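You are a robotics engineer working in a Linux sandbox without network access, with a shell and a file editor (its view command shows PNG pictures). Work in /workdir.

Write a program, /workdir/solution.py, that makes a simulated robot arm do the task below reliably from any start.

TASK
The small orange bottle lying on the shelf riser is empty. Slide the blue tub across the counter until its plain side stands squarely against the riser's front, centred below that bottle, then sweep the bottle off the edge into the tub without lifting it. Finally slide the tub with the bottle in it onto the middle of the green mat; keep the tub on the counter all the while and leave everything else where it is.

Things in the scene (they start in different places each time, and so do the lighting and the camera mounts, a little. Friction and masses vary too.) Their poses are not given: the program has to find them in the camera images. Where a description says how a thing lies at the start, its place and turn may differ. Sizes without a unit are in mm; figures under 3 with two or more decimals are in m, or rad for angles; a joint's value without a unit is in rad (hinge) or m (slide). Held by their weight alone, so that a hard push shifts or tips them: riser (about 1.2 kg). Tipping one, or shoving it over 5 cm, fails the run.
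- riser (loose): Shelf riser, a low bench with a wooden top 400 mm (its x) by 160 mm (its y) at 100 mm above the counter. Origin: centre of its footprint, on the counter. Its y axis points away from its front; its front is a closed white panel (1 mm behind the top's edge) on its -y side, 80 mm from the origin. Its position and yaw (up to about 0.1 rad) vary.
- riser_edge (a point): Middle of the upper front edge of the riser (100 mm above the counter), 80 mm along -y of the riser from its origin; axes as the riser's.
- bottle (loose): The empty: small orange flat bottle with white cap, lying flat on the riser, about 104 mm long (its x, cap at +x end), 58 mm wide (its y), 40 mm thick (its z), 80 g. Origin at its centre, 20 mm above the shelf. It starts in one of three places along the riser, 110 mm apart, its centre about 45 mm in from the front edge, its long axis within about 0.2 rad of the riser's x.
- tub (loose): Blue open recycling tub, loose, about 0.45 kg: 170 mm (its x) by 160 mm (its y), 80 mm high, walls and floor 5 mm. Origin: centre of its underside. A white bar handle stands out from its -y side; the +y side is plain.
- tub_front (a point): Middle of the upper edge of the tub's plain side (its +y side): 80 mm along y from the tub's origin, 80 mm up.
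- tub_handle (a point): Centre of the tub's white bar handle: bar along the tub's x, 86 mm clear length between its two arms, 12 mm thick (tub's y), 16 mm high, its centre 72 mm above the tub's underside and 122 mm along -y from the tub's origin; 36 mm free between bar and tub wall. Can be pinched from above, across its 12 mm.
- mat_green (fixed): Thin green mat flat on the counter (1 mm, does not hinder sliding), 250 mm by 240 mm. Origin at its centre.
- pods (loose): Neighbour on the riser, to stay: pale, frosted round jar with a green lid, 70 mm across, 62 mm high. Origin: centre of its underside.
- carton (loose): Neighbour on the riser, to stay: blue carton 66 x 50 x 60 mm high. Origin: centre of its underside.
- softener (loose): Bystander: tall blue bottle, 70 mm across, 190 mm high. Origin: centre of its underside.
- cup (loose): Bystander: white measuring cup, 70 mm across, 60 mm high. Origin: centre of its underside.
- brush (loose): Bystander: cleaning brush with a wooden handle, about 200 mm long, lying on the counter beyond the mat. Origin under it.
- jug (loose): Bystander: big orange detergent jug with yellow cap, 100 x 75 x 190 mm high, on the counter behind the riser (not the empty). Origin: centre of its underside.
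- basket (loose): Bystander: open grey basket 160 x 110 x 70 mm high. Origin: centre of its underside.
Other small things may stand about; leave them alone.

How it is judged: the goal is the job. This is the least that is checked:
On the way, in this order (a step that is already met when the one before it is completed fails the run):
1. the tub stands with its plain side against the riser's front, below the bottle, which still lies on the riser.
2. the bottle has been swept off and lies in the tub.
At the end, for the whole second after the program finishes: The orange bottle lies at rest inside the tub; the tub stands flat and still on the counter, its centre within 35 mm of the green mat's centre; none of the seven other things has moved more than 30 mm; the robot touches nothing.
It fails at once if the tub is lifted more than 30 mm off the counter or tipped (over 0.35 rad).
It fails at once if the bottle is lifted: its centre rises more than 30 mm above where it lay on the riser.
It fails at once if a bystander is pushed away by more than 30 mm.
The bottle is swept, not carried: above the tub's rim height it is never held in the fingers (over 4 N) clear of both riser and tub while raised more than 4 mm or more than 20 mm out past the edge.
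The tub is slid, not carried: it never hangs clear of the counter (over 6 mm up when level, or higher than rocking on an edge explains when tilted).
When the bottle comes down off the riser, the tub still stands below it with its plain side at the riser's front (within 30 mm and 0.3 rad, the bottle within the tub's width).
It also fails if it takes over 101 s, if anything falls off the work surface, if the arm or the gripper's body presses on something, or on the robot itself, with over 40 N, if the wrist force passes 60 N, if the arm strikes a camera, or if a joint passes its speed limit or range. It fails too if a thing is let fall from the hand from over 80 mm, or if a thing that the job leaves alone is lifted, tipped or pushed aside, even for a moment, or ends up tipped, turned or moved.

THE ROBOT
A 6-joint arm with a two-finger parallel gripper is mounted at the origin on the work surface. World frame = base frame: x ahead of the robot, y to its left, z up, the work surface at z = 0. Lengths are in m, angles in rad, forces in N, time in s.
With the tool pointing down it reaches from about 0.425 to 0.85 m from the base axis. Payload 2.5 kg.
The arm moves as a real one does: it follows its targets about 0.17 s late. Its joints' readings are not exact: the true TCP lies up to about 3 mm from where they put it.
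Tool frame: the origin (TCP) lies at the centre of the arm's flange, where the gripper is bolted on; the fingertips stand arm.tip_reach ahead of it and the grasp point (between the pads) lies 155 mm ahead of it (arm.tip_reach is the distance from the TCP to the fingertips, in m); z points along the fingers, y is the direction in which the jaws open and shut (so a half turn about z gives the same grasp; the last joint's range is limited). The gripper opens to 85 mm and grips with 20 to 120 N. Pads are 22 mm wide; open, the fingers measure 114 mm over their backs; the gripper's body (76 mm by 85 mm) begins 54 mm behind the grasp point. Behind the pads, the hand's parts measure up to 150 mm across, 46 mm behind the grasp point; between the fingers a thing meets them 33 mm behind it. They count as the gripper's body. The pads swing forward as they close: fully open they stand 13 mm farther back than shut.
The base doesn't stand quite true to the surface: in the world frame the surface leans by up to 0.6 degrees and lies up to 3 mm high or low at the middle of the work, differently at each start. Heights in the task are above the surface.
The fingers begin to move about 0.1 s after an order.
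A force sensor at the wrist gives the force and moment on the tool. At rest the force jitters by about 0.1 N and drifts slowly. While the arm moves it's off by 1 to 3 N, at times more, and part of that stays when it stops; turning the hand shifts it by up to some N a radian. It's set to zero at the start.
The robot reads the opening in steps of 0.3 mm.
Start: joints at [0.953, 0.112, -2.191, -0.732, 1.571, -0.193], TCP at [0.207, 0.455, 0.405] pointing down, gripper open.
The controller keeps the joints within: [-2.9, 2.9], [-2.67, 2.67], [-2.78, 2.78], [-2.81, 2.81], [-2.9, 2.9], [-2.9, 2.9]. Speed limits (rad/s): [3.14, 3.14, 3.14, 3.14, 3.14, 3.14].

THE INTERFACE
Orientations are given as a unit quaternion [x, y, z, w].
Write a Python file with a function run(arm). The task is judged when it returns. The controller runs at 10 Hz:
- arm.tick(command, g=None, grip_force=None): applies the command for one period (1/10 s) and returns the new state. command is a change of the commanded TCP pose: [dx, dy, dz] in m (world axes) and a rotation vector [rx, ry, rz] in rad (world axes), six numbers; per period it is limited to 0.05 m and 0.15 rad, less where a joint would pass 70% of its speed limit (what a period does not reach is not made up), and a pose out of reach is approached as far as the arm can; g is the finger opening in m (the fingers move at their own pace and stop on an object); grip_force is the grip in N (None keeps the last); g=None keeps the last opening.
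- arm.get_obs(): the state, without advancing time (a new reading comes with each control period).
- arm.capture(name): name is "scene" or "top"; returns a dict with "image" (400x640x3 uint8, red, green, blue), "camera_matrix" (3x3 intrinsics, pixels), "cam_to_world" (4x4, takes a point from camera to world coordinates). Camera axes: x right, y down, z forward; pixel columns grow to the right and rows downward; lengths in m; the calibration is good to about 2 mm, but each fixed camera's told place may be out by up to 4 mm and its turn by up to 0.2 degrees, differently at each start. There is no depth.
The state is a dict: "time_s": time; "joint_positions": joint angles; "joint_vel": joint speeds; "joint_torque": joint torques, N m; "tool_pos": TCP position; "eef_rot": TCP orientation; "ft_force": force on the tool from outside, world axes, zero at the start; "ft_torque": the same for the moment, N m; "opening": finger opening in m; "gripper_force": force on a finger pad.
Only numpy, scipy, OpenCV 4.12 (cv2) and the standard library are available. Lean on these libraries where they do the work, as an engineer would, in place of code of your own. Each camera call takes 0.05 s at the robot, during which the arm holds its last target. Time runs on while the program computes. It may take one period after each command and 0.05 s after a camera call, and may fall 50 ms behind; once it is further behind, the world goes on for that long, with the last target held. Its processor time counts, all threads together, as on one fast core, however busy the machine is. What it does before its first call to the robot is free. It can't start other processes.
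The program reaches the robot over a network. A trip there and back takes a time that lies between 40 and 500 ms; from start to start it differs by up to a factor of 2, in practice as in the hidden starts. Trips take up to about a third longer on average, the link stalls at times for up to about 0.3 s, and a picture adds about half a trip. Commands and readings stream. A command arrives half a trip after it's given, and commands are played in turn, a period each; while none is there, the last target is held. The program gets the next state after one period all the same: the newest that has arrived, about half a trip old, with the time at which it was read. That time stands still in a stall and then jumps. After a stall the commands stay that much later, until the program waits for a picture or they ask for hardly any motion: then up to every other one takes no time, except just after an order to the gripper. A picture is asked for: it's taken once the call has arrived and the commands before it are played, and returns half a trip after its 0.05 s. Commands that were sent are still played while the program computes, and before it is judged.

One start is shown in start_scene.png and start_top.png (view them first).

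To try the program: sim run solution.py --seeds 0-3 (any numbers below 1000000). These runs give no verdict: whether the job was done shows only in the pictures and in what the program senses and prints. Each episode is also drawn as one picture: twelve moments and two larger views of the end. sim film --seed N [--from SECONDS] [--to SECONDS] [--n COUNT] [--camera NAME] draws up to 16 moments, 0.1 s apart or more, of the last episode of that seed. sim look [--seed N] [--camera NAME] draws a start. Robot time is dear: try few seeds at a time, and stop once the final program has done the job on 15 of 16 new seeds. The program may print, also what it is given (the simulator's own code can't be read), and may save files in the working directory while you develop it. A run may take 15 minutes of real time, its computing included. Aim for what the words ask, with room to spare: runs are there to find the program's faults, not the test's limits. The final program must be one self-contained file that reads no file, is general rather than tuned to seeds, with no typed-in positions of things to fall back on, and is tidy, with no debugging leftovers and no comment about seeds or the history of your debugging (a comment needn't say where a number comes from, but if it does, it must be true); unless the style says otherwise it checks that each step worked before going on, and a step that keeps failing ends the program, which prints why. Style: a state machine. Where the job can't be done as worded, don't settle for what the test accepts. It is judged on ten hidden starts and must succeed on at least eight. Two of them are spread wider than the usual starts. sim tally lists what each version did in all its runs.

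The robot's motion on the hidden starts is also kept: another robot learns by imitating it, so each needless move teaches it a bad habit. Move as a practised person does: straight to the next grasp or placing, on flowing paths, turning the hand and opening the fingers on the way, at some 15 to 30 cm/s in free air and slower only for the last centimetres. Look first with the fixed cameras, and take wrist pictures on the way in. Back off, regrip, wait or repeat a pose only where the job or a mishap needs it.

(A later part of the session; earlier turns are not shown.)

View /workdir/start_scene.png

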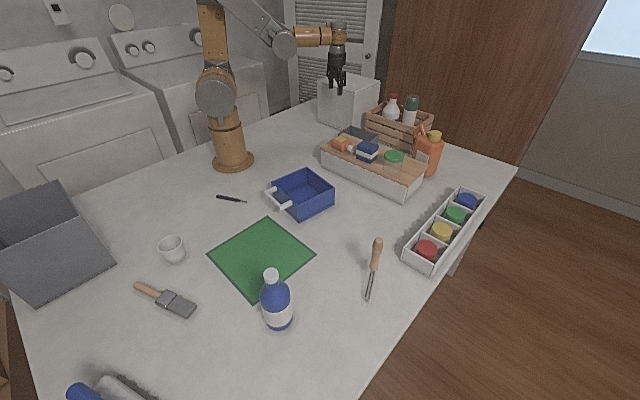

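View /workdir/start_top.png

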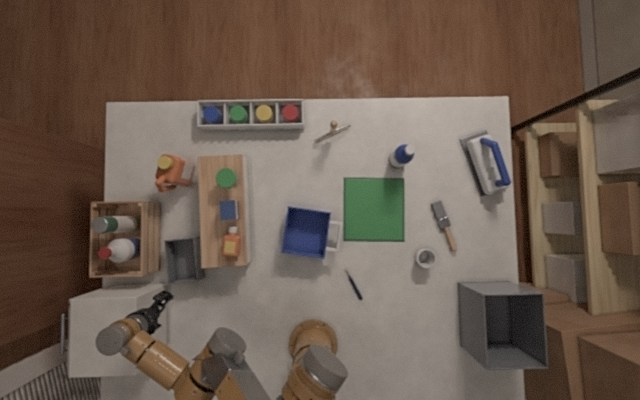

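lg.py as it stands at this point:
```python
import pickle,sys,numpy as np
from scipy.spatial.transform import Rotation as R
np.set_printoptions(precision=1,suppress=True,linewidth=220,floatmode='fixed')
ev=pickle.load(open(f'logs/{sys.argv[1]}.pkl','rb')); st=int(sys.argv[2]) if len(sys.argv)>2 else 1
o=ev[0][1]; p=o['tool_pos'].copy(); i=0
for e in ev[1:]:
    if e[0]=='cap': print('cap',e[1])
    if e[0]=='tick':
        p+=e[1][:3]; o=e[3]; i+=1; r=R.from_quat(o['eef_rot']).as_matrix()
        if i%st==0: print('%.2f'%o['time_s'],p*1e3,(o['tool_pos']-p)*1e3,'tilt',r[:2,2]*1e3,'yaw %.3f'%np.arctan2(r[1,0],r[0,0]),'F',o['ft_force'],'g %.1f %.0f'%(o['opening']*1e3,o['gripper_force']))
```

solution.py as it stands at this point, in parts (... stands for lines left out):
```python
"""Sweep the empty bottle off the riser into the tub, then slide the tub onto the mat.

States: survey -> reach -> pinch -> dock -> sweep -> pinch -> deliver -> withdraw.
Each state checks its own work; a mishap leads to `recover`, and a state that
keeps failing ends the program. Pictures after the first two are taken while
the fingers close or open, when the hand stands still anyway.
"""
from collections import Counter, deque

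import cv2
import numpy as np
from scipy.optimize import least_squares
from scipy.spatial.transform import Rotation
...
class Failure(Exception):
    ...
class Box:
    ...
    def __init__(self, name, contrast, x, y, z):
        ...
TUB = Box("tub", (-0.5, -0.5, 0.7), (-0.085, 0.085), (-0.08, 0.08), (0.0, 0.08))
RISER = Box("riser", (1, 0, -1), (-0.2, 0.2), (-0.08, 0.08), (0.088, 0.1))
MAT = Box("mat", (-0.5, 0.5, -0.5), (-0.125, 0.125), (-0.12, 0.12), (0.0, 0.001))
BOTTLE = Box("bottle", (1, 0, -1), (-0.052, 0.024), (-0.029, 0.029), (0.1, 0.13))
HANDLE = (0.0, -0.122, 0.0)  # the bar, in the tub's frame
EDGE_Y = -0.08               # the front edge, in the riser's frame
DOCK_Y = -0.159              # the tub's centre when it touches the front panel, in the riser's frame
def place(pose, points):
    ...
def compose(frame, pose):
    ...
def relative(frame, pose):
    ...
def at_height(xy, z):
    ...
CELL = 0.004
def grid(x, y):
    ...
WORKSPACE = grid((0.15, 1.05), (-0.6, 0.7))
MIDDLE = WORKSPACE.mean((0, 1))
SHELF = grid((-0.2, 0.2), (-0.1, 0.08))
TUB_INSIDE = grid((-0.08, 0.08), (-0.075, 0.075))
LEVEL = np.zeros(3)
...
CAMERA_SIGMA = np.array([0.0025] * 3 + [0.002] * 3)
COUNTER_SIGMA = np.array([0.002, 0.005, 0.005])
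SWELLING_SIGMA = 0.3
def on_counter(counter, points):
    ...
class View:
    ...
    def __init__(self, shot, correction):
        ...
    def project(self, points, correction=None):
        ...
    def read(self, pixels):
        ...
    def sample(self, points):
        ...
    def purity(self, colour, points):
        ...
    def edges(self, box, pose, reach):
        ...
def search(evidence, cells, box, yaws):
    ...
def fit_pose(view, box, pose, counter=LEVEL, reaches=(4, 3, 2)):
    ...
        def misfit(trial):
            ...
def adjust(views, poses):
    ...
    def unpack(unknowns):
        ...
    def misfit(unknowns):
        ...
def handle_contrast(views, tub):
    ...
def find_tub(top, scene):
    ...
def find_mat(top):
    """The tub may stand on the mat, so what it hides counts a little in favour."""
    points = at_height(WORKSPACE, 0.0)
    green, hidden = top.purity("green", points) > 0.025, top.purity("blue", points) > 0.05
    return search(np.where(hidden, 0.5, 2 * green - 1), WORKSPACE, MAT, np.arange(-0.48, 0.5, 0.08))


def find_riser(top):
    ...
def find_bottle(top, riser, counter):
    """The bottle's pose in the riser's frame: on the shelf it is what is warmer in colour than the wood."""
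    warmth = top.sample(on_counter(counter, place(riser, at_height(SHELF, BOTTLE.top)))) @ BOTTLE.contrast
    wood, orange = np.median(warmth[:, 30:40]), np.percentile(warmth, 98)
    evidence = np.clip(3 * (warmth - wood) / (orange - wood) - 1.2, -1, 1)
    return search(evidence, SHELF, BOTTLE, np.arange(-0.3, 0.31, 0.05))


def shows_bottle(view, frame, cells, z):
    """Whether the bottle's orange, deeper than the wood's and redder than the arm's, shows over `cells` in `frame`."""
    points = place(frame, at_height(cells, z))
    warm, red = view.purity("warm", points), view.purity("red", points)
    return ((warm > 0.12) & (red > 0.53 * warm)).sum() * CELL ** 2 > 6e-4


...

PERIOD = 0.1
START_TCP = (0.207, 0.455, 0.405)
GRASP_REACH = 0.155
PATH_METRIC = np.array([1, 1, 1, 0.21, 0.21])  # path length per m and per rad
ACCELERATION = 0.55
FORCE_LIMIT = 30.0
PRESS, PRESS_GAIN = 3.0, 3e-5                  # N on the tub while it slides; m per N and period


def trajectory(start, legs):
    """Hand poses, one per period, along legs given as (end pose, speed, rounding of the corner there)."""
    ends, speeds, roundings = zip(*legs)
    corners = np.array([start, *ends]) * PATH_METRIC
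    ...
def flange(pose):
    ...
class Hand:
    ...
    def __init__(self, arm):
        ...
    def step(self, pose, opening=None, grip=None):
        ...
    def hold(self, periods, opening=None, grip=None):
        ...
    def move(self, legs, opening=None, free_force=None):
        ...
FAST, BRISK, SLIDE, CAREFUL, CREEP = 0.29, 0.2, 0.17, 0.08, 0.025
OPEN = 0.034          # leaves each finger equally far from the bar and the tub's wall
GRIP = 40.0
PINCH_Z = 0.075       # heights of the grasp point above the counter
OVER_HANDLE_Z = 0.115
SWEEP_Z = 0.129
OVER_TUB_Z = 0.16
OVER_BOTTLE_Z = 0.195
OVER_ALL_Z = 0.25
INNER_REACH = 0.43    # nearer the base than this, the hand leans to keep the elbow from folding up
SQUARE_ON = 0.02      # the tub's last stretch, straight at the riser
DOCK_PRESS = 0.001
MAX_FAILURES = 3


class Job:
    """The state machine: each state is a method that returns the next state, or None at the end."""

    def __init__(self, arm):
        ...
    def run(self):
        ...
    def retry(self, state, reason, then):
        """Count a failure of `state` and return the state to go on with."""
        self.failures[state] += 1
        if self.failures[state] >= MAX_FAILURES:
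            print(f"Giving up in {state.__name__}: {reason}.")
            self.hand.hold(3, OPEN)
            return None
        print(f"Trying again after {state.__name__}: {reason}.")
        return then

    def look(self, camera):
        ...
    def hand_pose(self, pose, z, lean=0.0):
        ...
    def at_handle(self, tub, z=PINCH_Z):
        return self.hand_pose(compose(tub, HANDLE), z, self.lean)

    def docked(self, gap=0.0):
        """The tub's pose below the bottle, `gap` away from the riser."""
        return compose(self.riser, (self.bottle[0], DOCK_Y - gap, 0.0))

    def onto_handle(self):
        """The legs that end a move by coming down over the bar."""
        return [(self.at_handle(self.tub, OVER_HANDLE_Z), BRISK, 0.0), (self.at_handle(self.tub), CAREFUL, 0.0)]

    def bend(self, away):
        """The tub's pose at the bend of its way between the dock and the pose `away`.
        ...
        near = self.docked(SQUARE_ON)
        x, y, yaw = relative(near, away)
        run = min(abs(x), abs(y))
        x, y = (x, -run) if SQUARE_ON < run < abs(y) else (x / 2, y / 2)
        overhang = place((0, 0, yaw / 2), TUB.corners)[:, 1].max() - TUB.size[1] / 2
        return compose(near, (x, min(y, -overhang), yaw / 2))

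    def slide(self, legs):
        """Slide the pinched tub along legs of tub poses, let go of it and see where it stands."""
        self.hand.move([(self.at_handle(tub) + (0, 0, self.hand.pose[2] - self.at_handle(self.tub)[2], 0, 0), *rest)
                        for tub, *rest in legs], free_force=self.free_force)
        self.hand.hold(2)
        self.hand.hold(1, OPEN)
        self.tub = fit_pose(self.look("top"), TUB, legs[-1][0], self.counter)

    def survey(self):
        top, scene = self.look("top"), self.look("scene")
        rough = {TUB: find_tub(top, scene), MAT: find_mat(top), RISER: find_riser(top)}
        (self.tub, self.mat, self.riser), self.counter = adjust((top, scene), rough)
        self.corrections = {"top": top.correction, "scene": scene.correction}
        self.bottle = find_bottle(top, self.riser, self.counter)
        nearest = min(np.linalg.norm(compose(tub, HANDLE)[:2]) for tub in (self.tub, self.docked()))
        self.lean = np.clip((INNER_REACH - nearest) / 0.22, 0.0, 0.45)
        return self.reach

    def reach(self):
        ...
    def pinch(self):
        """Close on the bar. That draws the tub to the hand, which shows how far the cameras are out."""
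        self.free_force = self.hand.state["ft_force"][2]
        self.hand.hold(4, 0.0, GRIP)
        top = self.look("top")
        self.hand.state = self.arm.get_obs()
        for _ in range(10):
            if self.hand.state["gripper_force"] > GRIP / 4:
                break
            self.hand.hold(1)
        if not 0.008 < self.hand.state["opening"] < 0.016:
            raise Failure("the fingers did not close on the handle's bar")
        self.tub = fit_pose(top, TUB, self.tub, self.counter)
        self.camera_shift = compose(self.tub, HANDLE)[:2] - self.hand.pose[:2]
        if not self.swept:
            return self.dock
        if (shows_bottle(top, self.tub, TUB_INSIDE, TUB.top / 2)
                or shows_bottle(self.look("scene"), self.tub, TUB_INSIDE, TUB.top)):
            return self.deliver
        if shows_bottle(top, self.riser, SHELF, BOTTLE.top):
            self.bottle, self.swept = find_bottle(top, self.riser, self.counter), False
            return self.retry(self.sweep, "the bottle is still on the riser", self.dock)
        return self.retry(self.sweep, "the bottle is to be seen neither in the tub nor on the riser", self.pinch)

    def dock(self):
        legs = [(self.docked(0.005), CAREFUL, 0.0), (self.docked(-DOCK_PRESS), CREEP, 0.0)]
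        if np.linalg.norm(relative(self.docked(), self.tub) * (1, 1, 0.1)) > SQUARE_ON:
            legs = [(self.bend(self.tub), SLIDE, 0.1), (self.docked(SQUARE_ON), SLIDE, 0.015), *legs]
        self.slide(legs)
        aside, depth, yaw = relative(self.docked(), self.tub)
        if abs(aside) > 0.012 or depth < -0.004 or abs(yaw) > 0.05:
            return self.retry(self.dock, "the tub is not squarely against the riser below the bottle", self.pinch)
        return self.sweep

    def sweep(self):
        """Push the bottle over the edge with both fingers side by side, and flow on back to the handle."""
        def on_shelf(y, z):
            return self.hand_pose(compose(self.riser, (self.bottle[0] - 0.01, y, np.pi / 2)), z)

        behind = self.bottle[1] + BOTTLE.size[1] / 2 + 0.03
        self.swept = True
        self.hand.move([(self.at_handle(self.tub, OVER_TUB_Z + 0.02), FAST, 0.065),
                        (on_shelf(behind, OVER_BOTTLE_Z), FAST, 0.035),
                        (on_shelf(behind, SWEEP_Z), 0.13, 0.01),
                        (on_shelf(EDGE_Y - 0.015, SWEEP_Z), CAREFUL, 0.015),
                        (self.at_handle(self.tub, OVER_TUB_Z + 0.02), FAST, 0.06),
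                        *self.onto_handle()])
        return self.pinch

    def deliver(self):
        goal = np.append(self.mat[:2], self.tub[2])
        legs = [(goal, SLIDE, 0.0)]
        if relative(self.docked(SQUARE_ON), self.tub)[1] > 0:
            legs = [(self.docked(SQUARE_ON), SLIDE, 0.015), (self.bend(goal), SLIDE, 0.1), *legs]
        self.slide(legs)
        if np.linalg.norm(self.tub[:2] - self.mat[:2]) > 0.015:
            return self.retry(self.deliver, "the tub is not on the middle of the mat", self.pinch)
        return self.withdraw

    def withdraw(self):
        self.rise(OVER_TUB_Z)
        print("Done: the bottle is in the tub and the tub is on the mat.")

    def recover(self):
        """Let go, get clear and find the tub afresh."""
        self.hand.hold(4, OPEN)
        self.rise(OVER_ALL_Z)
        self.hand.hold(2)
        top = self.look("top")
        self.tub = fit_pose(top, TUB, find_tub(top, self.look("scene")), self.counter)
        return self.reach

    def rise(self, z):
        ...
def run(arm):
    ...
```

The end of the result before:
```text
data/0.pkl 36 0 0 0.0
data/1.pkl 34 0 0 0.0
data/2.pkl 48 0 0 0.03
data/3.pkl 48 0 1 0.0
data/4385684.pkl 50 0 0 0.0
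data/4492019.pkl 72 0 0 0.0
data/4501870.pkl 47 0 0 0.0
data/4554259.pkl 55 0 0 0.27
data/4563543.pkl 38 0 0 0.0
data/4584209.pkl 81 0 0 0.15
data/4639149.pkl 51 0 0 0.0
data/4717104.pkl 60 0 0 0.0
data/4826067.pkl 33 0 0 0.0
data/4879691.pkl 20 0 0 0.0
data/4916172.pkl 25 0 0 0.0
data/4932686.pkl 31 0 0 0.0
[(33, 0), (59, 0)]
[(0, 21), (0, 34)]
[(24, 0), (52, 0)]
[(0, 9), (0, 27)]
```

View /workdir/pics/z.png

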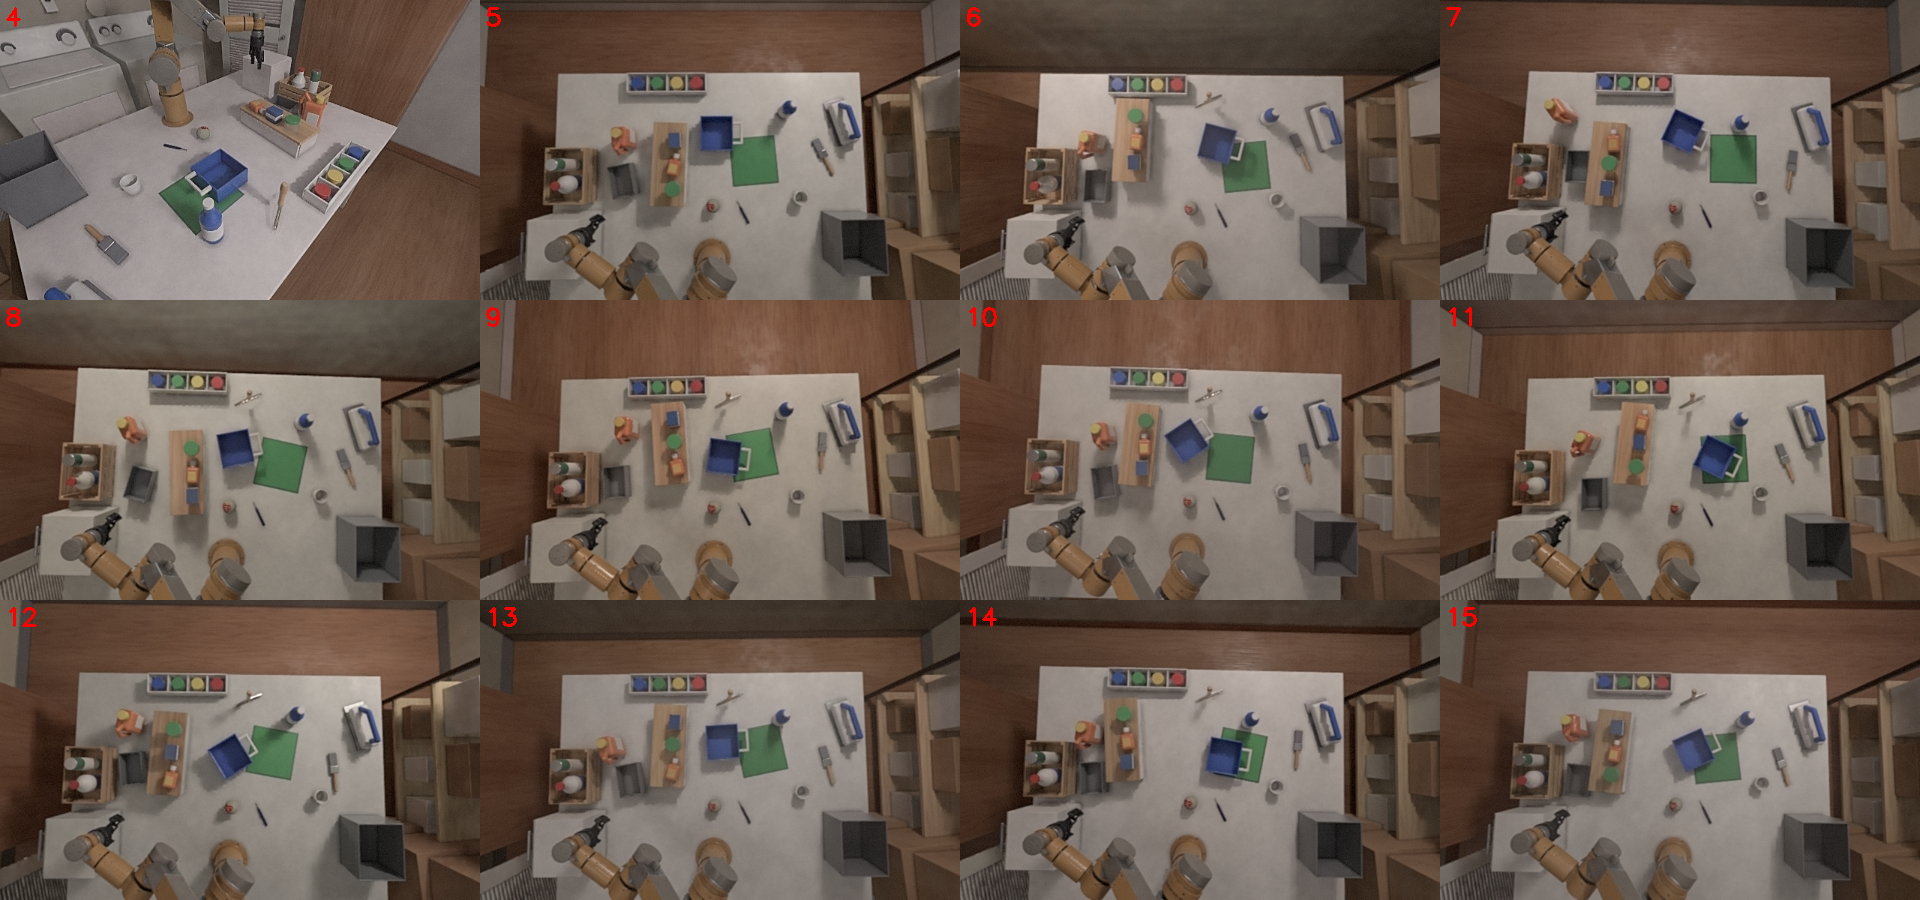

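```bash
cd /workdir; python3 - <<'E'
s=open('solution.py').read()
s=s.replace('def shows_bottle(view, frame, cells, z):','def shows_bottle(view, frame, cells, z, warmth=0.07):')
s=s.replace('''"""Whether the bottle's orange, deeper than the wood's and redder than the arm's, shows over `cells` in `frame`."""''','''"""Whether the bottle's orange, above `warmth` and redder than the arm's, shows over `cells` in `frame`."""''')
s=s.replace('(warm > 0.12)','(warm > warmth)').replace('SHELF, BOTTLE.top):\n            self.bottle','SHELF, BOTTLE.top, warmth=0.12):\n            self.bottle')
open('solution.py','w').write(s)
E
cat solution.py devtail.py > dev.py; sim run dev.py --seeds 4,10,11; sim tally | tail -2
```

```text
seed 4: ran (21.86 s, 0.17 s of it while the program computed)
  peaks (forces smoothed over 0.04 s; joint_speed as a share of its limit): {'wrist_N': 10.41, 'joint_speed': 0.35}
  printed:
    tub [ 534.7 -141.9  -20.4] riser [500.7 287.  -88.1] bottle [-106.2  -34.1 -150. ] lean 0.27
     pinch shift [-2.9  1.4] Fz -0.2..0.6 Fxy 2.2 q3 -1.76
     dock [2.  2.2 1.1] riser moved [ 0.   0.4 -1.9] Fz -1.7..8.3 Fxy 2.9 q3 -2.53
     sweep Fz -0.8..1.8 Fxy 2.3 q3 -2.58
     pinch shift [-3.2  3.2] Fz 0.2..0.6 Fxy 2.2 q3 -2.53
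     deliver [0.1 2.2] Fz 4.5..9.0 Fxy 6.3 q3 -2.53
    Done: the bottle is in the tub and the tub is on the mat.
    log 4554259
seed 10: ran (20.21 s, 0.09 s of it while the program computed)
  peaks (forces smoothed over 0.04 s; joint_speed as a share of its limit): {'wrist_N': 8.41, 'joint_speed': 0.29}
  printed:
    tub [565.4  16.2 615. ] riser [541.1 244.4 -73.3] bottle [  1.8 -29.9 150. ] lean 0.00
     pinch shift [-1.2  2.8] Fz -0.4..0.6 Fxy 0.8 q3 -1.81
     dock [1.2 1.8 6.6] riser moved [-0.1 -0.6  3.1] Fz 2.8..6.7 Fxy 3.1 q3 -2.24
     sweep Fz -1.2..1.8 Fxy 1.9 q3 -2.24
     pinch shift [-1.2  3.9] Fz -0.4..0.1 Fxy 1.4 q3 -2.23
     deliver [-0.5  0.6] Fz 1.5..8.5 Fxy 4.6 q3 -2.28
    Done: the bottle is in the tub and the tub is on the mat.
    log 4916172
seed 11: ran (21.43 s, 0.19 s of it while the program computed)
  peaks (forces smoothed over 0.04 s; joint_speed as a share of its limit): {'wrist_N': 8.48, 'joint_speed': 0.31}
  printed:
    tub [ 507.8 -199.  -449.1] riser [575.5 196.2 -95.3] bottle [ 113.9  -33.4 -100. ] lean 0.00
     pinch shift [-0.4 -2.6] Fz -0.4..0.5 Fxy 1.6 q3 -2.15
     dock [-0.5  4.3 10.5] riser moved [-2.4  3.6  3. ] Fz 0.8..8.3 Fxy 4.0 q3 -2.16
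     sweep Fz -1.3..1.8 Fxy 1.9 q3 -1.70
     pinch shift [-0.8  2.1] Fz -0.5..0.1 Fxy 1.5 q3 -1.70
     deliver [0.9 2. ] Fz -3.1..6.1 Fxy 3.6 q3 -2.04
    Done: the bottle is in the tub and the tub is on the mat.
    log 4492019
seed 4 drawn, picture: /workdir/pics/film_21_4.png
seed 10 drawn, picture: /workdir/pics/film_21_10.png
seed 11 drawn, picture: /workdir/pics/film_21_11.png
3 run
version 4, dev.py: 3 runs, on seeds 4,10-11; peak wrist force 10 N, highest fall 54 mm, largest shift of a thing to be left alone 6 mm
The program as it stands hasn't run.
```

View /workdir/pics/film_21_4.png

```bash
cd /workdir; python3 lg.py 4492019 | sed -n '45,125p' | cut -c1-130;  python3 lg.py 4916172 | sed -n '45,90p' | cut -c1-130
```

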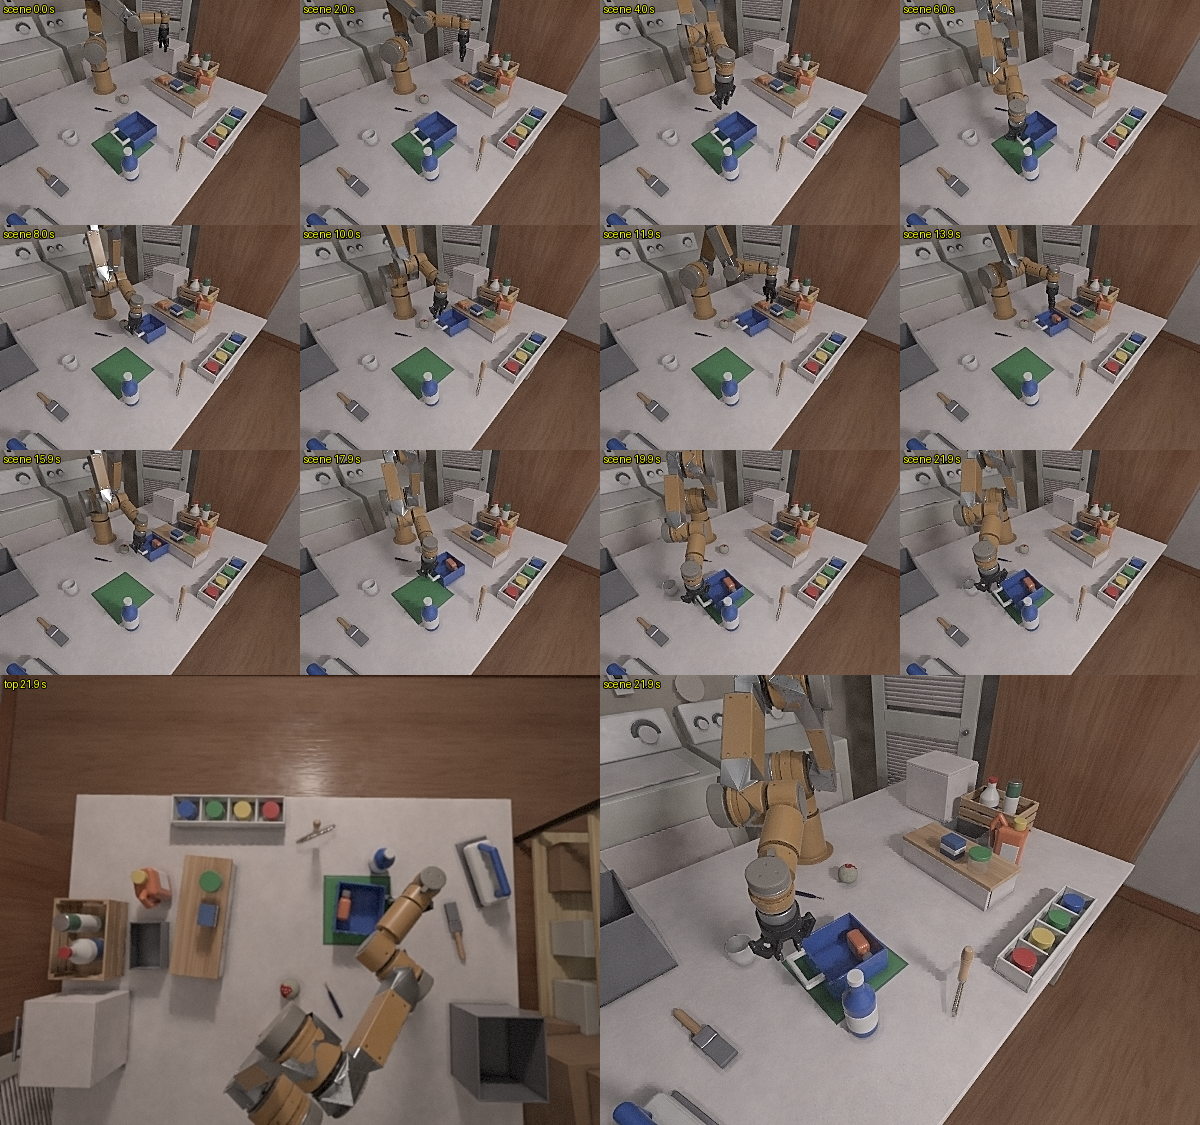

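```text
5.00 [ 454.1 -308.6  245.8] [ 0.2 -0.6 31.5] tilt [-0.3  0.3] yaw -0.448 F [-0.8  0.0 -0.4] g 34.1 0
5.10 [ 454.1 -308.6  237.9] [ 0.2 -0.8 29.6] tilt [ 0.4 -0.4] yaw -0.449 F [-1.4  1.2  0.3] g 34.1 0
5.19 [ 454.1 -308.6  230.7] [ 0.3 -0.9 29.4] tilt [ 1.4 -1.3] yaw -0.449 F [-0.7  1.4  0.2] g 34.1 0
5.29 [ 454.1 -308.6  228.0] [ 0.2 -0.8 23.8] tilt [ 1.2 -1.1] yaw -0.450 F [-0.8  0.8  0.2] g 34.1 0
5.40 [ 454.1 -308.6  228.0] [ 0.0 -0.6 14.9] tilt [ 0.6 -0.6] yaw -0.450 F [-0.7  1.1  0.5] g 34.1 0
5.51 [ 454.1 -308.6  228.0] [-0.4 -0.2  6.5] tilt [-1.2  1.1] yaw -0.450 F [-0.7  1.4 -0.4] g 34.1 0
5.61 [ 454.1 -308.6  228.0] [-0.5  0.1  2.1] tilt [-1.9  1.8] yaw -0.450 F [-1.2  1.1 -0.2] g 31.7 0
5.71 [ 454.1 -308.6  228.0] [-0.2  0.1  1.4] tilt [-0.7  0.7] yaw -0.450 F [-0.9  0.8 -0.1] g 16.9 0
cap top
6.12 [ 455.2 -305.8  228.0] [-0.9 -2.7  1.6] tilt [ 0.6 -0.9] yaw -0.449 F [-2.0  1.7  3.0] g 11.2 43
6.22 [ 457.8 -299.6  228.0] [-3.5 -8.9  1.6] tilt [ 0.6 -1.0] yaw -0.449 F [-2.2  1.8  3.7] g 11.2 44
6.33 [ 463.1 -288.5  228.0] [ -8.5 -19.8   1.6] tilt [ 0.2 -1.7] yaw -0.448 F [-2.2 -0.5  2.4] g 11.2 43
6.42 [ 470.5 -275.1  227.9] [-14.8 -31.2   1.6] tilt [ 0.8 -1.8] yaw -0.444 F [-1.2 -0.5  0.8] g 11.2 43
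6.53 [ 478.9 -261.9  227.8] [-20.4 -38.2   1.7] tilt [ 1.1 -2.5] yaw -0.428 F [-1.9 -1.4  4.5] g 11.2 44
6.62 [ 488.3 -249.1  227.8] [-25.3 -42.0   1.7] tilt [ 1.3 -3.1] yaw -0.406 F [-2.2 -0.8  6.8] g 11.2 44
6.73 [ 498.5 -236.8  227.9] [-28.5 -41.4   1.6] tilt [ 1.3 -3.0] yaw -0.376 F [-1.3 -0.6  7.5] g 11.2 44
6.83 [ 509.5 -225.0  228.0] [-32.1 -40.5   1.5] tilt [ 1.5 -2.9] yaw -0.347 F [-2.1 -0.5  6.3] g 11.2 44
6.92 [ 521.2 -213.6  228.1] [-35.8 -39.8   1.4] tilt [ 1.3 -2.2] yaw -0.321 F [-1.2 -1.3  4.2] g 11.2 44
7.02 [ 533.5 -202.8  228.1] [-39.0 -39.3   1.4] tilt [ 0.7 -1.9] yaw -0.296 F [-2.5 -0.5  3.7] g 11.2 44
7.13 [ 546.3 -192.4  228.1] [-39.2 -35.8   1.4] tilt [ 0.5 -1.7] yaw -0.269 F [-2.2 -0.1  4.2] g 11.2 44
7.22 [ 559.6 -182.5  228.1] [-42.0 -35.3   1.4] tilt [ 0.5 -1.5] yaw -0.250 F [-2.3 -0.3  4.7] g 11.2 44
7.33 [ 573.1 -172.9  228.1] [-43.5 -34.0   1.3] tilt [ 0.5 -1.3] yaw -0.231 F [-2.8 -0.9  4.9] g 11.2 44
7.42 [ 586.7 -163.3  228.2] [-44.5 -33.0   1.3] tilt [ 0.7 -1.5] yaw -0.213 F [-3.1 -0.6  5.7] g 11.2 44
7.53 [ 600.3 -153.7  228.2] [-45.0 -32.5   1.3] tilt [ 0.8 -1.5] yaw -0.198 F [-3.0 -0.5  6.2] g 11.2 44
7.62 [ 613.8 -144.1  228.3] [-45.2 -32.3   1.2] tilt [ 0.9 -1.5] yaw -0.184 F [-3.3 -0.6  7.1] g 11.2 44
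7.72 [ 627.4 -134.4  228.4] [-46.4 -33.1   1.2] tilt [ 1.0 -1.5] yaw -0.172 F [-2.9 -0.4  7.6] g 11.2 44
7.83 [ 641.0 -124.8  228.5] [-44.2 -31.4   1.0] tilt [ 1.0 -1.5] yaw -0.156 F [-2.6 -0.6  8.3] g 11.2 44
7.92 [ 653.6 -114.9  228.7] [-44.3 -32.5   0.9] tilt [ 0.9 -1.4] yaw -0.144 F [-3.7 -1.0  7.6] g 11.2 44
8.03 [ 659.7 -104.5  228.8] [-35.8 -32.5   0.8] tilt [ 0.9 -1.4] yaw -0.130 F [-3.4 -1.4  7.9] g 11.2 44
8.12 [661.3 -97.7 228.9] [-25.1 -30.6   0.8] tilt [ 0.8 -1.3] yaw -0.118 F [-2.6 -1.0  7.9] g 11.2 44
8.22 [661.5 -94.9 229.0] [-13.5 -23.8   0.7] tilt [ 1.0 -1.3] yaw -0.106 F [-1.8 -0.9  8.2] g 11.2 44
8.32 [661.8 -92.4 229.2] [ -6.1 -17.3   0.5] tilt [ 0.9 -1.4] yaw -0.100 F [-1.1 -1.8  7.1] g 11.2 44
8.43 [662.0 -90.5 229.3] [ -2.1 -10.3   0.4] tilt [ 0.5 -1.0] yaw -0.095 F [-1.7 -1.0  6.9] g 11.2 44
8.53 [662.0 -90.5 229.3] [-0.7 -5.6  0.4] tilt [ 0.0 -1.0] yaw -0.094 F [-1.2 -1.3  6.3] g 11.2 44
8.62 [662.0 -90.5 229.3] [-0.3 -3.5  0.3] tilt [-0.5 -2.1] yaw -0.095 F [-0.7 -3.9  5.7] g 11.2 44
8.73 [662.0 -90.5 229.3] [-0.0 -1.3  0.4] tilt [-0.6 -2.2] yaw -0.095 F [-0.9 -3.7  5.5] g 11.2 44
cap top
9.17 [662.0 -90.4 232.0] [-0.4  1.4 -4.5] tilt [-5.5  3.3] yaw -0.094 F [-1.0  0.6 -0.4] g 34.1 0
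9.27 [662.1 -90.1 240.0] [ -0.2   0.9 -11.7] tilt [-4.0  2.6] yaw -0.094 F [-0.6  0.4  0.6] g 34.1 0
9.37 [662.2 -89.7 253.3] [ -0.5   0.7 -24.9] tilt [-4.8  2.4] yaw -0.094 F [-1.1  1.0 -0.6] g 34.1 0
9.47 [662.4 -89.0 271.9] [ -0.5  -0.2 -39.7] tilt [-3.4  1.5] yaw -0.094 F [-0.9  0.8 -1.1] g 34.1 0
9.57 [662.8 -85.7 295.4] [ -0.7  -3.6 -55.4] tilt [-2.8  1.2] yaw -0.094 F [-1.0  0.3 -0.7] g 34.1 0
9.66 [663.6 -75.2 318.8] [ -1.3 -14.1 -68.4] tilt [-2.1  0.9] yaw -0.094 F [-0.1  0.4 -1.1] g 34.1 0
9.77 [664.7 -58.1 331.7] [ -2.5 -30.6 -63.7] tilt [-2.0  0.7] yaw -0.091 F [-0.7  0.2 -0.4] g 34.1 0
9.88 [665.9 -38.9 334.9] [ -3.4 -46.5 -45.2] tilt [-3.2  0.9] yaw -0.073 F [-1.0 -0.2  0.1] g 34.1 0
9.97 [667.0 -19.6 335.8] [ -3.4 -57.6 -23.3] tilt [ 2.0 -0.5] yaw -0.031 F [-0.1  0.3  1.4] g 34.1 0
10.07 [668.2  -0.3 336.7] [ -3.7 -63.0  -8.9] tilt [ 3.7 -0.8] yaw 0.040 F [-0.4  0.2  1.8] g 34.1 0
10.18 [669.3  19.0 337.7] [ -3.9 -64.5  -2.9] tilt [ 2.9 -0.4] yaw 0.129 F [-0.8  0.4  1.1] g 34.1 0
10.27 [670.5  38.4 338.6] [ -4.3 -66.5  -2.0] tilt [0.6 0.1] yaw 0.217 F [ 0.0 -0.2  0.4] g 34.1 0
10.37 [671.6  57.7 339.5] [ -4.4 -66.6  -1.9] tilt [-0.6  0.3] yaw 0.316 F [-1.1  0.2 -0.9] g 34.1 0
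10.47 [672.8  77.0 340.4] [ -4.4 -65.0  -1.6] tilt [-0.7  0.4] yaw 0.424 F [-0.4  0.8 -0.4] g 34.1 0
10.56 [673.9  96.3 341.3] [ -4.6 -68.3  -0.6] tilt [0.9 0.2] yaw 0.507 F [0.1 0.4 0.1] g 34.1 0
10.65 [675.1 115.7 342.2] [ -4.6 -69.9  -0.0] tilt [2.0 0.1] yaw 0.599 F [-0.9  0.5  0.4] g 34.1 0
10.77 [676.2 135.0 343.1] [ -4.5 -66.7  -0.1] tilt [1.5 0.2] yaw 0.715 F [-0.8 -0.2 -0.6] g 34.1 0
10.86 [677.4 154.3 344.0] [ -4.6 -68.4  -0.2] tilt [1.4 0.2] yaw 0.807 F [-0.6 -0.3 -0.4] g 34.1 0
10.97 [678.5 173.6 345.0] [ -4.4 -65.2  -0.1] tilt [1.3 0.3] yaw 0.923 F [ 0.6  0.3 -0.6] g 34.1 0
11.07 [679.7 192.6 345.8] [ -4.4 -64.9  -0.1] tilt [1.1 0.3] yaw 1.023 F [-0.4 -0.7  0.3] g 34.1 0
11.18 [680.6 207.7 339.5] [ -4.2 -60.7   7.1] tilt [1.0 0.3] yaw 1.123 F [-0.7  0.3  0.1] g 34.1 0
11.27 [681.0 214.0 324.1] [ -3.5 -49.3  23.2] tilt [1.0 0.3] yaw 1.214 F [ 0.6 -0.4 -0.4] g 34.1 0
11.38 [681.0 214.9 310.2] [ -2.3 -29.8  37.8] tilt [2.3 0.6] yaw 1.319 F [-0.3  0.2  1.1] g 34.1 0
11.46 [681.0 214.8 297.4] [ -1.5 -16.0  48.0] tilt [3.4 1.0] yaw 1.387 F [0.3 1.1 0.6] g 34.1 0
11.57 [680.9 213.6 285.2] [-1.0 -3.7 47.7] tilt [0.4 0.5] yaw 1.443 F [0.1 0.8 0.2] g 34.1 0
11.67 [680.2 205.7 281.0] [ 0.5  8.0 37.8] tilt [-0.1  0.4] yaw 1.464 F [ 0.3 -0.1 -0.2] g 34.1 0
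11.78 [679.4 197.9 281.0] [ 1.9 16.3 23.1] tilt [0.2 0.0] yaw 1.471 F [0.9 0.3 0.3] g 34.1 0
11.88 [678.7 190.0 281.0] [ 2.0 23.7 10.1] tilt [-2.3 -0.3] yaw 1.475 F [ 0.3  0.3 -0.3] g 34.1 0
11.97 [677.9 182.2 281.0] [ 2.0 26.4  2.8] tilt [-3.3 -0.5] yaw 1.477 F [ 0.0  0.8 -0.7] g 34.1 0
12.07 [677.2 174.3 281.0] [ 2.8 27.2  1.6] tilt [-0.5 -0.1] yaw 1.476 F [0.6 0.3 0.6] g 34.1 0
12.16 [676.4 166.5 281.0] [ 2.8 27.7  0.2] tilt [-1.9 -0.2] yaw 1.475 F [-0.0  0.5  0.4] g 34.1 0
12.28 [675.7 158.7 281.0] [ 2.9 26.3  0.8] tilt [-0.3 -0.1] yaw 1.475 F [ 0.2 -0.0  0.2] g 34.1 0
12.38 [674.9 150.8 281.1] [ 2.9 26.4  1.2] tilt [0.3 0.0] yaw 1.475 F [0.1 0.1 0.1] g 34.1 0
12.46 [674.2 143.0 281.1] [ 2.9 27.8  1.2] tilt [0.3 0.1] yaw 1.475 F [0.1 0.5 0.1] g 34.1 0
12.56 [673.4 135.1 281.1] [ 2.9 27.8  1.2] tilt [0.2 0.1] yaw 1.475 F [-0.1 -0.1  0.2] g 34.1 0
12.67 [672.7 127.3 281.1] [ 2.9 27.2  1.2] tilt [0.3 0.1] yaw 1.475 F [-0.2  0.1 -0.4] g 34.1 0
12.78 [671.9 119.5 281.1] [ 2.8 26.5  1.2] tilt [0.3 0.1] yaw 1.475 F [ 0.2  0.3 -0.1] g 34.1 0
12.88 [671.2 111.6 281.2] [ 2.8 26.5  1.1] tilt [ 0.2 -0.0] yaw 1.476 F [0.4 0.4 0.2] g 34.1 0
12.97 [670.3 102.3 281.3] [ 2.9 28.5  0.9] tilt [ 0.0 -0.3] yaw 1.475 F [ 0.4  0.1 -0.1] g 34.1 0
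13.07 [669.4  90.4 282.6] [ 3.0 32.0 -0.2] tilt [ 0.2 -0.2] yaw 1.475 F [-0.1 -0.2  0.3] g 34.1 0
13.11 [669.1  80.5 285.2] [ 3.1 39.3 -3.0] tilt [ 0.1 -0.3] yaw 1.476 F [-0.2 -0.3  0.6] g 34.1 0
13.26 [668.6  68.4 288.7] [ 2.3 38.7 -6.3] tilt [-0.1 -0.2] yaw 1.470 F [-0.0  0.1  0.5] g 34.1 0
13.38 [668.1  54.7 292.5] [ 2.0 40.6 -9.3] tilt [ 0.0 -0.5] yaw 1.446 F [ 0.5 -0.9 -0.1] g 34.1 0
13.47 [667.6  41.0 296.4] [  2.0  48.0 -12.0] tilt [-0.1 -0.1] yaw 1.409 F [-0.1  0.9 -0.4] g 34.1 0
cap top
5.51 [632.6 -85.3 225.4] [2.9 2.0 4.9] tilt [ 1.4 -0.8] yaw 0.615 F [-1.7  0.3  4.6] g 11.2 43
5.54 [629.4 -86.1 225.4] [6.1 2.9 4.9] tilt [ 1.3 -0.7] yaw 0.615 F [-1.9  0.3  4.9] g 11.2 43
5.72 [623.4 -87.1 225.5] [12.2  3.9  4.8] tilt [ 1.5 -0.9] yaw 0.615 F [-2.2  0.5  5.5] g 11.2 43
5.80 [615.1 -87.7 225.5] [20.3  4.5  4.7] tilt [ 2.0 -1.1] yaw 0.611 F [-0.9 -0.2  4.3] g 11.2 43
5.92 [606.3 -87.5 225.6] [28.2  4.3  4.7] tilt [ 2.9 -1.6] yaw 0.599 F [ 1.0 -0.6  6.7] g 11.2 43
6.02 [597.0 -86.6 225.7] [34.6  2.9  4.6] tilt [ 3.4 -1.5] yaw 0.573 F [ 1.4 -0.1  6.2] g 11.2 43
6.10 [587.4 -84.9 225.8] [39.9  0.5  4.5] tilt [ 3.3 -1.6] yaw 0.537 F [ 1.2 -0.9  6.0] g 11.2 43
6.22 [577.4 -82.5 225.9] [41.4 -2.6  4.5] tilt [ 3.3 -1.7] yaw 0.471 F [ 1.4 -1.5  5.0] g 11.2 43
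6.32 [567.2 -79.5 225.9] [43.1 -5.7  4.5] tilt [ 3.1 -1.7] yaw 0.409 F [ 2.5 -1.3  4.2] g 11.2 43
6.41 [556.7 -75.9 226.0] [45.3 -8.6  4.5] tilt [ 3.0 -1.7] yaw 0.353 F [ 1.9 -1.1  4.6] g 11.2 43
6.52 [546.0 -71.8 226.0] [ 45.7 -11.2   4.6] tilt [ 2.9 -1.8] yaw 0.286 F [ 2.3 -1.0  4.2] g 11.2 43
6.62 [535.1 -67.1 226.0] [ 46.7 -13.7   4.6] tilt [ 2.8 -1.8] yaw 0.227 F [ 1.9 -0.7  3.9] g 11.2 43
6.71 [525.1 -61.0 226.1] [ 47.4 -17.2   4.7] tilt [ 2.8 -1.9] yaw 0.174 F [ 2.7 -1.5  4.0] g 11.2 43
6.80 [521.5 -51.8 226.1] [ 41.5 -23.4   4.7] tilt [ 2.8 -1.7] yaw 0.122 F [ 2.6 -0.8  3.4] g 11.2 43
6.90 [521.4 -46.0 226.1] [ 31.1 -25.9   4.7] tilt [ 3.0 -1.8] yaw 0.067 F [ 1.9 -1.0  3.4] g 11.2 43
7.02 [521.5 -43.5 226.1] [ 18.5 -23.3   4.8] tilt [ 3.0 -2.1] yaw 0.006 F [ 2.2 -0.8  2.8] g 11.2 43
7.12 [521.7 -41.1 226.1] [  9.3 -19.7   4.9] tilt [ 2.7 -2.3] yaw -0.036 F [ 1.3 -1.8  3.4] g 11.2 43
7.22 [521.8 -39.3 226.1] [  4.3 -13.8   5.0] tilt [ 2.6 -2.2] yaw -0.060 F [ 0.9 -1.7  3.6] g 11.2 43
7.29 [521.8 -39.3 226.1] [ 2.8 -9.0  5.0] tilt [ 2.4 -2.2] yaw -0.067 F [ 0.9 -1.7  4.2] g 11.2 43
7.42 [521.8 -39.3 226.1] [ 2.0 -4.0  5.0] tilt [ 2.3 -2.3] yaw -0.072 F [ 0.9 -1.8  5.5] g 11.2 43
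7.52 [521.8 -39.3 226.1] [ 1.9 -1.3  5.0] tilt [ 2.4 -2.4] yaw -0.073 F [ 0.6 -2.0  6.0] g 11.2 43
cap top
8.03 [521.9 -39.3 228.9] [1.2 2.0 1.1] tilt [-0.5  1.6] yaw -0.073 F [ 0.8  0.5 -0.1] g 34.1 0
8.12 [522.1 -39.3 237.0] [ 1.0  2.0 -7.1] tilt [-0.6  1.7] yaw -0.073 F [ 0.6  0.9 -0.1] g 34.1 0
8.22 [522.3 -39.2 250.6] [  0.8   1.9 -20.5] tilt [-0.3  1.2] yaw -0.073 F [ 0.6  0.7 -0.2] g 34.1 0
8.32 [522.7 -39.1 269.7] [  0.5   1.6 -37.8] tilt [0.8 0.5] yaw -0.073 F [0.9 0.6 0.1] g 34.1 0
8.43 [523.3 -36.3 293.8] [ -0.2  -1.1 -57.3] tilt [-1.3  0.8] yaw -0.073 F [ 0.6  0.7 -0.6] g 34.1 0
8.50 [524.1 -25.9 317.5] [ -0.9 -11.6 -73.9] tilt [-1.4  0.7] yaw -0.073 F [ 1.3  0.3 -0.8] g 34.1 0
8.62 [525.0  -8.4 330.1] [ -1.7 -29.1 -70.1] tilt [-2.6  0.9] yaw -0.073 F [0.3 0.7 0.1] g 34.1 0
8.72 [525.7  11.2 333.0] [ -2.1 -47.4 -53.4] tilt [-3.4  1.1] yaw -0.065 F [ 0.2  0.5 -0.7] g 34.1 0
8.82 [526.4  31.0 334.0] [ -1.8 -61.7 -31.1] tilt [-0.7  0.4] yaw -0.034 F [ 0.6  0.3 -1.0] g 34.1 0
8.93 [527.0  50.7 335.0] [ -1.6 -68.3 -10.8] tilt [ 4.0 -0.4] yaw 0.031 F [0.1 1.9 0.5] g 34.1 0
9.03 [527.7  70.5 336.0] [ -2.0 -74.0  -2.4] tilt [ 4.0 -0.6] yaw 0.104 F [0.2 0.4 1.0] g 34.1 0
9.12 [528.4  90.2 337.0] [ -2.3 -75.9  -0.3] tilt [1.4 0.1] yaw 0.194 F [ 0.9  0.3 -0.3] g 34.1 0
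9.22 [529.1 109.9 338.0] [ -2.5 -78.0  -0.0] tilt [-0.1  0.3] yaw 0.283 F [ 0.4  0.5 -0.3] g 34.1 0
9.32 [529.7 129.7 339.0] [ -2.6 -76.6   0.6] tilt [-0.1  0.4] yaw 0.390 F [ 0.1 -0.4 -1.1] g 34.1 0
9.43 [530.4 149.4 339.9] [ -2.5 -76.7   1.5] tilt [1.8 0.2] yaw 0.490 F [-0.2 -0.8  0.2] g 34.1 0
9.53 [531.1 169.2 340.9] [ -2.6 -76.7   1.4] tilt [1.3 0.3] yaw 0.590 F [0.0 0.5 0.2] g 34.1 0
9.60 [531.8 188.9 341.9] [ -2.7 -81.7   1.2] tilt [1.2 0.4] yaw 0.665 F [0.0 0.4 0.1] g 34.1 0
9.72 [532.4 208.7 342.9] [ -2.6 -78.5   1.3] tilt [1.0 0.4] yaw 0.782 F [0.4 0.2 0.2] g 34.1 0
9.81 [533.1 228.4 343.9] [ -2.7 -80.2   1.1] tilt [0.8 0.5] yaw 0.874 F [-1.1 -0.4  0.3] g 34.1 0
9.93 [533.8 247.7 344.8] [ -2.5 -76.6   1.3] tilt [0.7 0.5] yaw 0.991 F [-0.4 -0.0 -0.2] g 34.1 0
10.02 [534.3 262.8 337.8] [ -2.4 -73.7   9.1] tilt [0.4 0.5] yaw 1.082 F [-1.1  0.5 -0.8] g 34.1 0
10.12 [534.5 268.8 322.1] [ -1.9 -58.2  25.8] tilt [0.3 0.4] yaw 1.191 F [-0.4  0.2  0.1] g 34.1 0
10.20 [534.5 269.5 308.2] [ -1.4 -44.3  40.4] tilt [0.1 0.4] yaw 1.266 F [-0.2 -0.4  0.1] g 34.1 0
```

```bash
cd /workdir; python3 - <<'E'
s=open('solution.py').read()
def rep(a,b):
    global s
    assert s.count(a)==1,a
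    s=s.replace(a,b)
rep('''States: survey -> reach -> pinch -> dock -> sweep -> pinch -> deliver -> withdraw.
Each state checks its own work; a mishap leads to `recover`, and a state that
keeps failing ends the program. Pictures after the first two are taken while
the fingers close or open, when the hand stands still anyway.
''','''States: survey -> reach -> pinch -> dock -> sweep -> pinch -> deliver -> withdraw.
Each step is checked before the job goes on; a mishap leads to `recover`, and a
step that keeps failing ends the program. The checking pictures are taken at the
pinches and at the ends of the slides, where the hand stands still anyway.
''')
a=s.index("    def slide(self, legs):"); b=s.index("    def survey(self):")
s=s[:a]+'''    def see_held_tub(self, top, expected):
        """Locate the tub while it is pinched, which also shows how far camera and arm disagree there."""
        self.tub = fit_pose(top, TUB, expected, self.counter)
        self.camera_shift = compose(self.tub, HANDLE)[:2] - self.hand.pose[:2]

    def slide(self, legs):
        """Slide the pinched tub along legs of tub poses and see where it ends up."""
        z = PINCH_Z + self.hand.pose[2] - self.at_handle(self.tub)[2]
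        self.hand.move([(self.at_handle(tub, z), *pace) for tub, *pace in legs], free_force=self.free_force)
        self.hand.hold(2)
        self.see_held_tub(self.look("top"), legs[-1][0])

    def let_go(self):
        self.hand.hold(2, OPEN)

'''+s[b:]
rep('''        """Close on the bar. That draws the tub to the hand, which shows how far the cameras are out."""
''','''        """Close on the bar; after the sweep, also see that the bottle has landed in the tub."""
''')
rep('''        self.tub = fit_pose(top, TUB, self.tub, self.counter)
        self.camera_shift = compose(self.tub, HANDLE)[:2] - self.hand.pose[:2]
        if not self.swept:''','''        self.see_held_tub(top, self.tub)
        if not self.swept:''')
a=s.index("    def dock(self):"); b=s.index("    def sweep(self):")
s=s[:a]+'''    def dock(self):
        """Bring the tub's plain side up to the riser, and close what gap the camera still sees."""
        if np.linalg.norm(relative(self.docked(), self.tub) * (1, 1, 0.1)) > SQUARE_ON:
            self.slide([(self.bend(self.tub), SLIDE, 0.1), (self.docked(SQUARE_ON), SLIDE, 0.015),
                        (self.docked(0.005), CAREFUL, 0.0), (self.docked(), CREEP, 0.0)])
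        if not self.is_docked(0.001):
            self.slide([(self.docked(-0.001), CREEP, 0.0)])
        if not self.is_docked(0.003):
            return self.retry(self.dock, "the tub is not squarely against the riser below the bottle", self.dock)
        return self.sweep

'''+s[b:]
rep('''    def onto_handle(self):''','''    def is_docked(self, gap):
        aside, depth, yaw = relative(self.docked(), self.tub)
        return abs(aside) < 0.012 and depth > -gap and abs(yaw) < 0.06

    def onto_handle(self):''')
rep('''        self.swept = True
        self.hand.move(''','''        self.swept = True
        self.let_go()
        self.hand.move(''')
rep('''"the tub is not on the middle of the mat", self.pinch)''','''"the tub is not on the middle of the mat", self.deliver)''')
rep('''        self.rise(OVER_TUB_Z)
        print(''','''        self.let_go()
        self.rise(OVER_TUB_Z)
        if self.hand.state["opening"] < 0.8 * OPEN:
            raise Failure("the fingers did not let go of the handle")
        print(''')
rep('''        self.hand.hold(4, OPEN)
''','''        self.let_go()
''')
rep("            self.hand.hold(3, OPEN)\n","            self.let_go()\n")
rep("DOCK_PRESS = 0.001\n","")
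rep("PRESS, PRESS_GAIN = 3.0, 3e-5 ","PRESS, PRESS_GAIN = 4.0, 4e-5 ")
rep("np.arange(-0.48, 0.5, 0.08)","np.arange(-0.8, 0.8, 0.08)")
open('solution.py','w').write(s)
E
cat solution.py devtail.py > dev.py; sim run dev.py --seeds 11,20-22; sim tally | tail -2
```

```text
seed 11: ran (21.53 s, 0.23 s of it while the program computed)
  peaks (forces smoothed over 0.04 s; joint_speed as a share of its limit): {'wrist_N': 8.78, 'joint_speed': 0.31}
  printed:
    tub [ 507.8 -199.  -449.1] riser [575.5 196.2 -95.3] bottle [ 113.9  -33.4 -100. ] lean 0.00
     pinch shift [-0.4 -2.6] Fz -0.4..0.3 Fxy 1.7 q3 -2.15
     dock [-0.2  3.   5.2] riser moved [-1.9  2.8  5.5] Fz 0.7..9.0 Fxy 3.7 q3 -2.16
     sweep Fz -1.2..5.5 Fxy 4.4 q3 -1.70
     pinch shift [0.3 1.7] Fz -0.2..0.3 Fxy 1.3 q3 -1.70
     deliver [0.6 2.7] Fz -2.9..6.6 Fxy 4.0 q3 -2.05
    Done: the bottle is in the tub and the tub is on the mat.
    log 4492019
seed 20: ran (19.46 s, 0.17 s of it while the program computed)
  peaks (forces smoothed over 0.04 s; joint_speed as a share of its limit): {'wrist_N': 8.8, 'joint_speed': 0.29}
  printed:
    tub [ 434.5 -128.7   89. ] riser [501.7 151.    2.5] bottle [  1.8 -33.9 150. ] lean 0.00
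     pinch shift [-1.3 -0.2] Fz -0.1..0.3 Fxy 2.9 q3 -2.29
     dock [ 0.4  0.8 -5.1] riser moved [-0.2  0.6 -0.4] Fz 0.3..8.8 Fxy 4.5 q3 -2.31
     sweep Fz -1.0..3.4 Fxy 6.5 q3 -2.33
     pinch shift [-1.   0.2] Fz -0.7..0.0 Fxy 3.3 q3 -2.26
     deliver [ 2.6 -0.4] Fz 4.2..7.5 Fxy 4.0 q3 -2.25
    Done: the bottle is in the tub and the tub is on the mat.
    log 4708405
seed 21: ran (20.88 s, 0.3 s of it while the program computed)
  peaks (forces smoothed over 0.04 s; joint_speed as a share of its limit): {'wrist_N': 8.06, 'joint_speed': 0.31}
  printed:
    tub [ 581.7  -68.4 -155.1] riser [562.4 212.8 -85.7] bottle [ 117.8  -34.1 -150. ] lean 0.00
     pinch shift [0.6 3.9] Fz -0.1..0.2 Fxy 0.9 q3 -1.99
     dock [-1.   1.1  1.6] riser moved [-0.7  0.2  1.8] Fz 3.3..5.6 Fxy 3.5 q3 -1.99
     sweep Fz -1.2..5.1 Fxy 5.9 q3 -1.73
     pinch shift [-0.4  6.1] Fz -0.3..0.3 Fxy 1.0 q3 -1.73
     deliver [ 2.3 -1. ] Fz 1.4..7.5 Fxy 3.7 q3 -2.04
    Done: the bottle is in the tub and the tub is on the mat.
    log 4893865
seed 22: ran (20.32 s, 0.24 s of it while the program computed)
  peaks (forces smoothed over 0.04 s; joint_speed as a share of its limit): {'wrist_N': 7.97, 'joint_speed': 0.3}
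  printed:
    tub [590.6 -59.1   9.3] riser [554.  198.6  25.6] bottle [ -2.2 -33.9 150. ] lean 0.00
     pinch shift [-1.1  1.6] Fz -1.0..0.3 Fxy 1.1 q3 -1.90
     dock [ 1.6 -0.3 -3. ] riser moved [-0.4 -0.2 -2.1] Fz 2.9..7.1 Fxy 2.9 q3 -2.08
     sweep Fz -1.0..4.3 Fxy 4.1 q3 -2.14
     pinch shift [-1.6  3. ] Fz -0.9..0.5 Fxy 1.4 q3 -2.09
     deliver [2.4 2.2] Fz 0.5..7.9 Fxy 4.6 q3 -2.23
    Done: the bottle is in the tub and the tub is on the mat.
    log 4571055
seed 11 drawn, picture: /workdir/pics/film_25_11.png
seed 20 drawn, picture: /workdir/pics/film_25_20.png
seed 21 drawn, picture: /workdir/pics/film_25_21.png
seed 22 drawn, picture: /workdir/pics/film_25_22.png
4 run
version 5, dev.py: 4 runs, on seeds 11,20-22; peak wrist force 9 N, highest fall 57 mm, largest shift of a thing to be left alone 3 mm
The program as it stands hasn't run.
```

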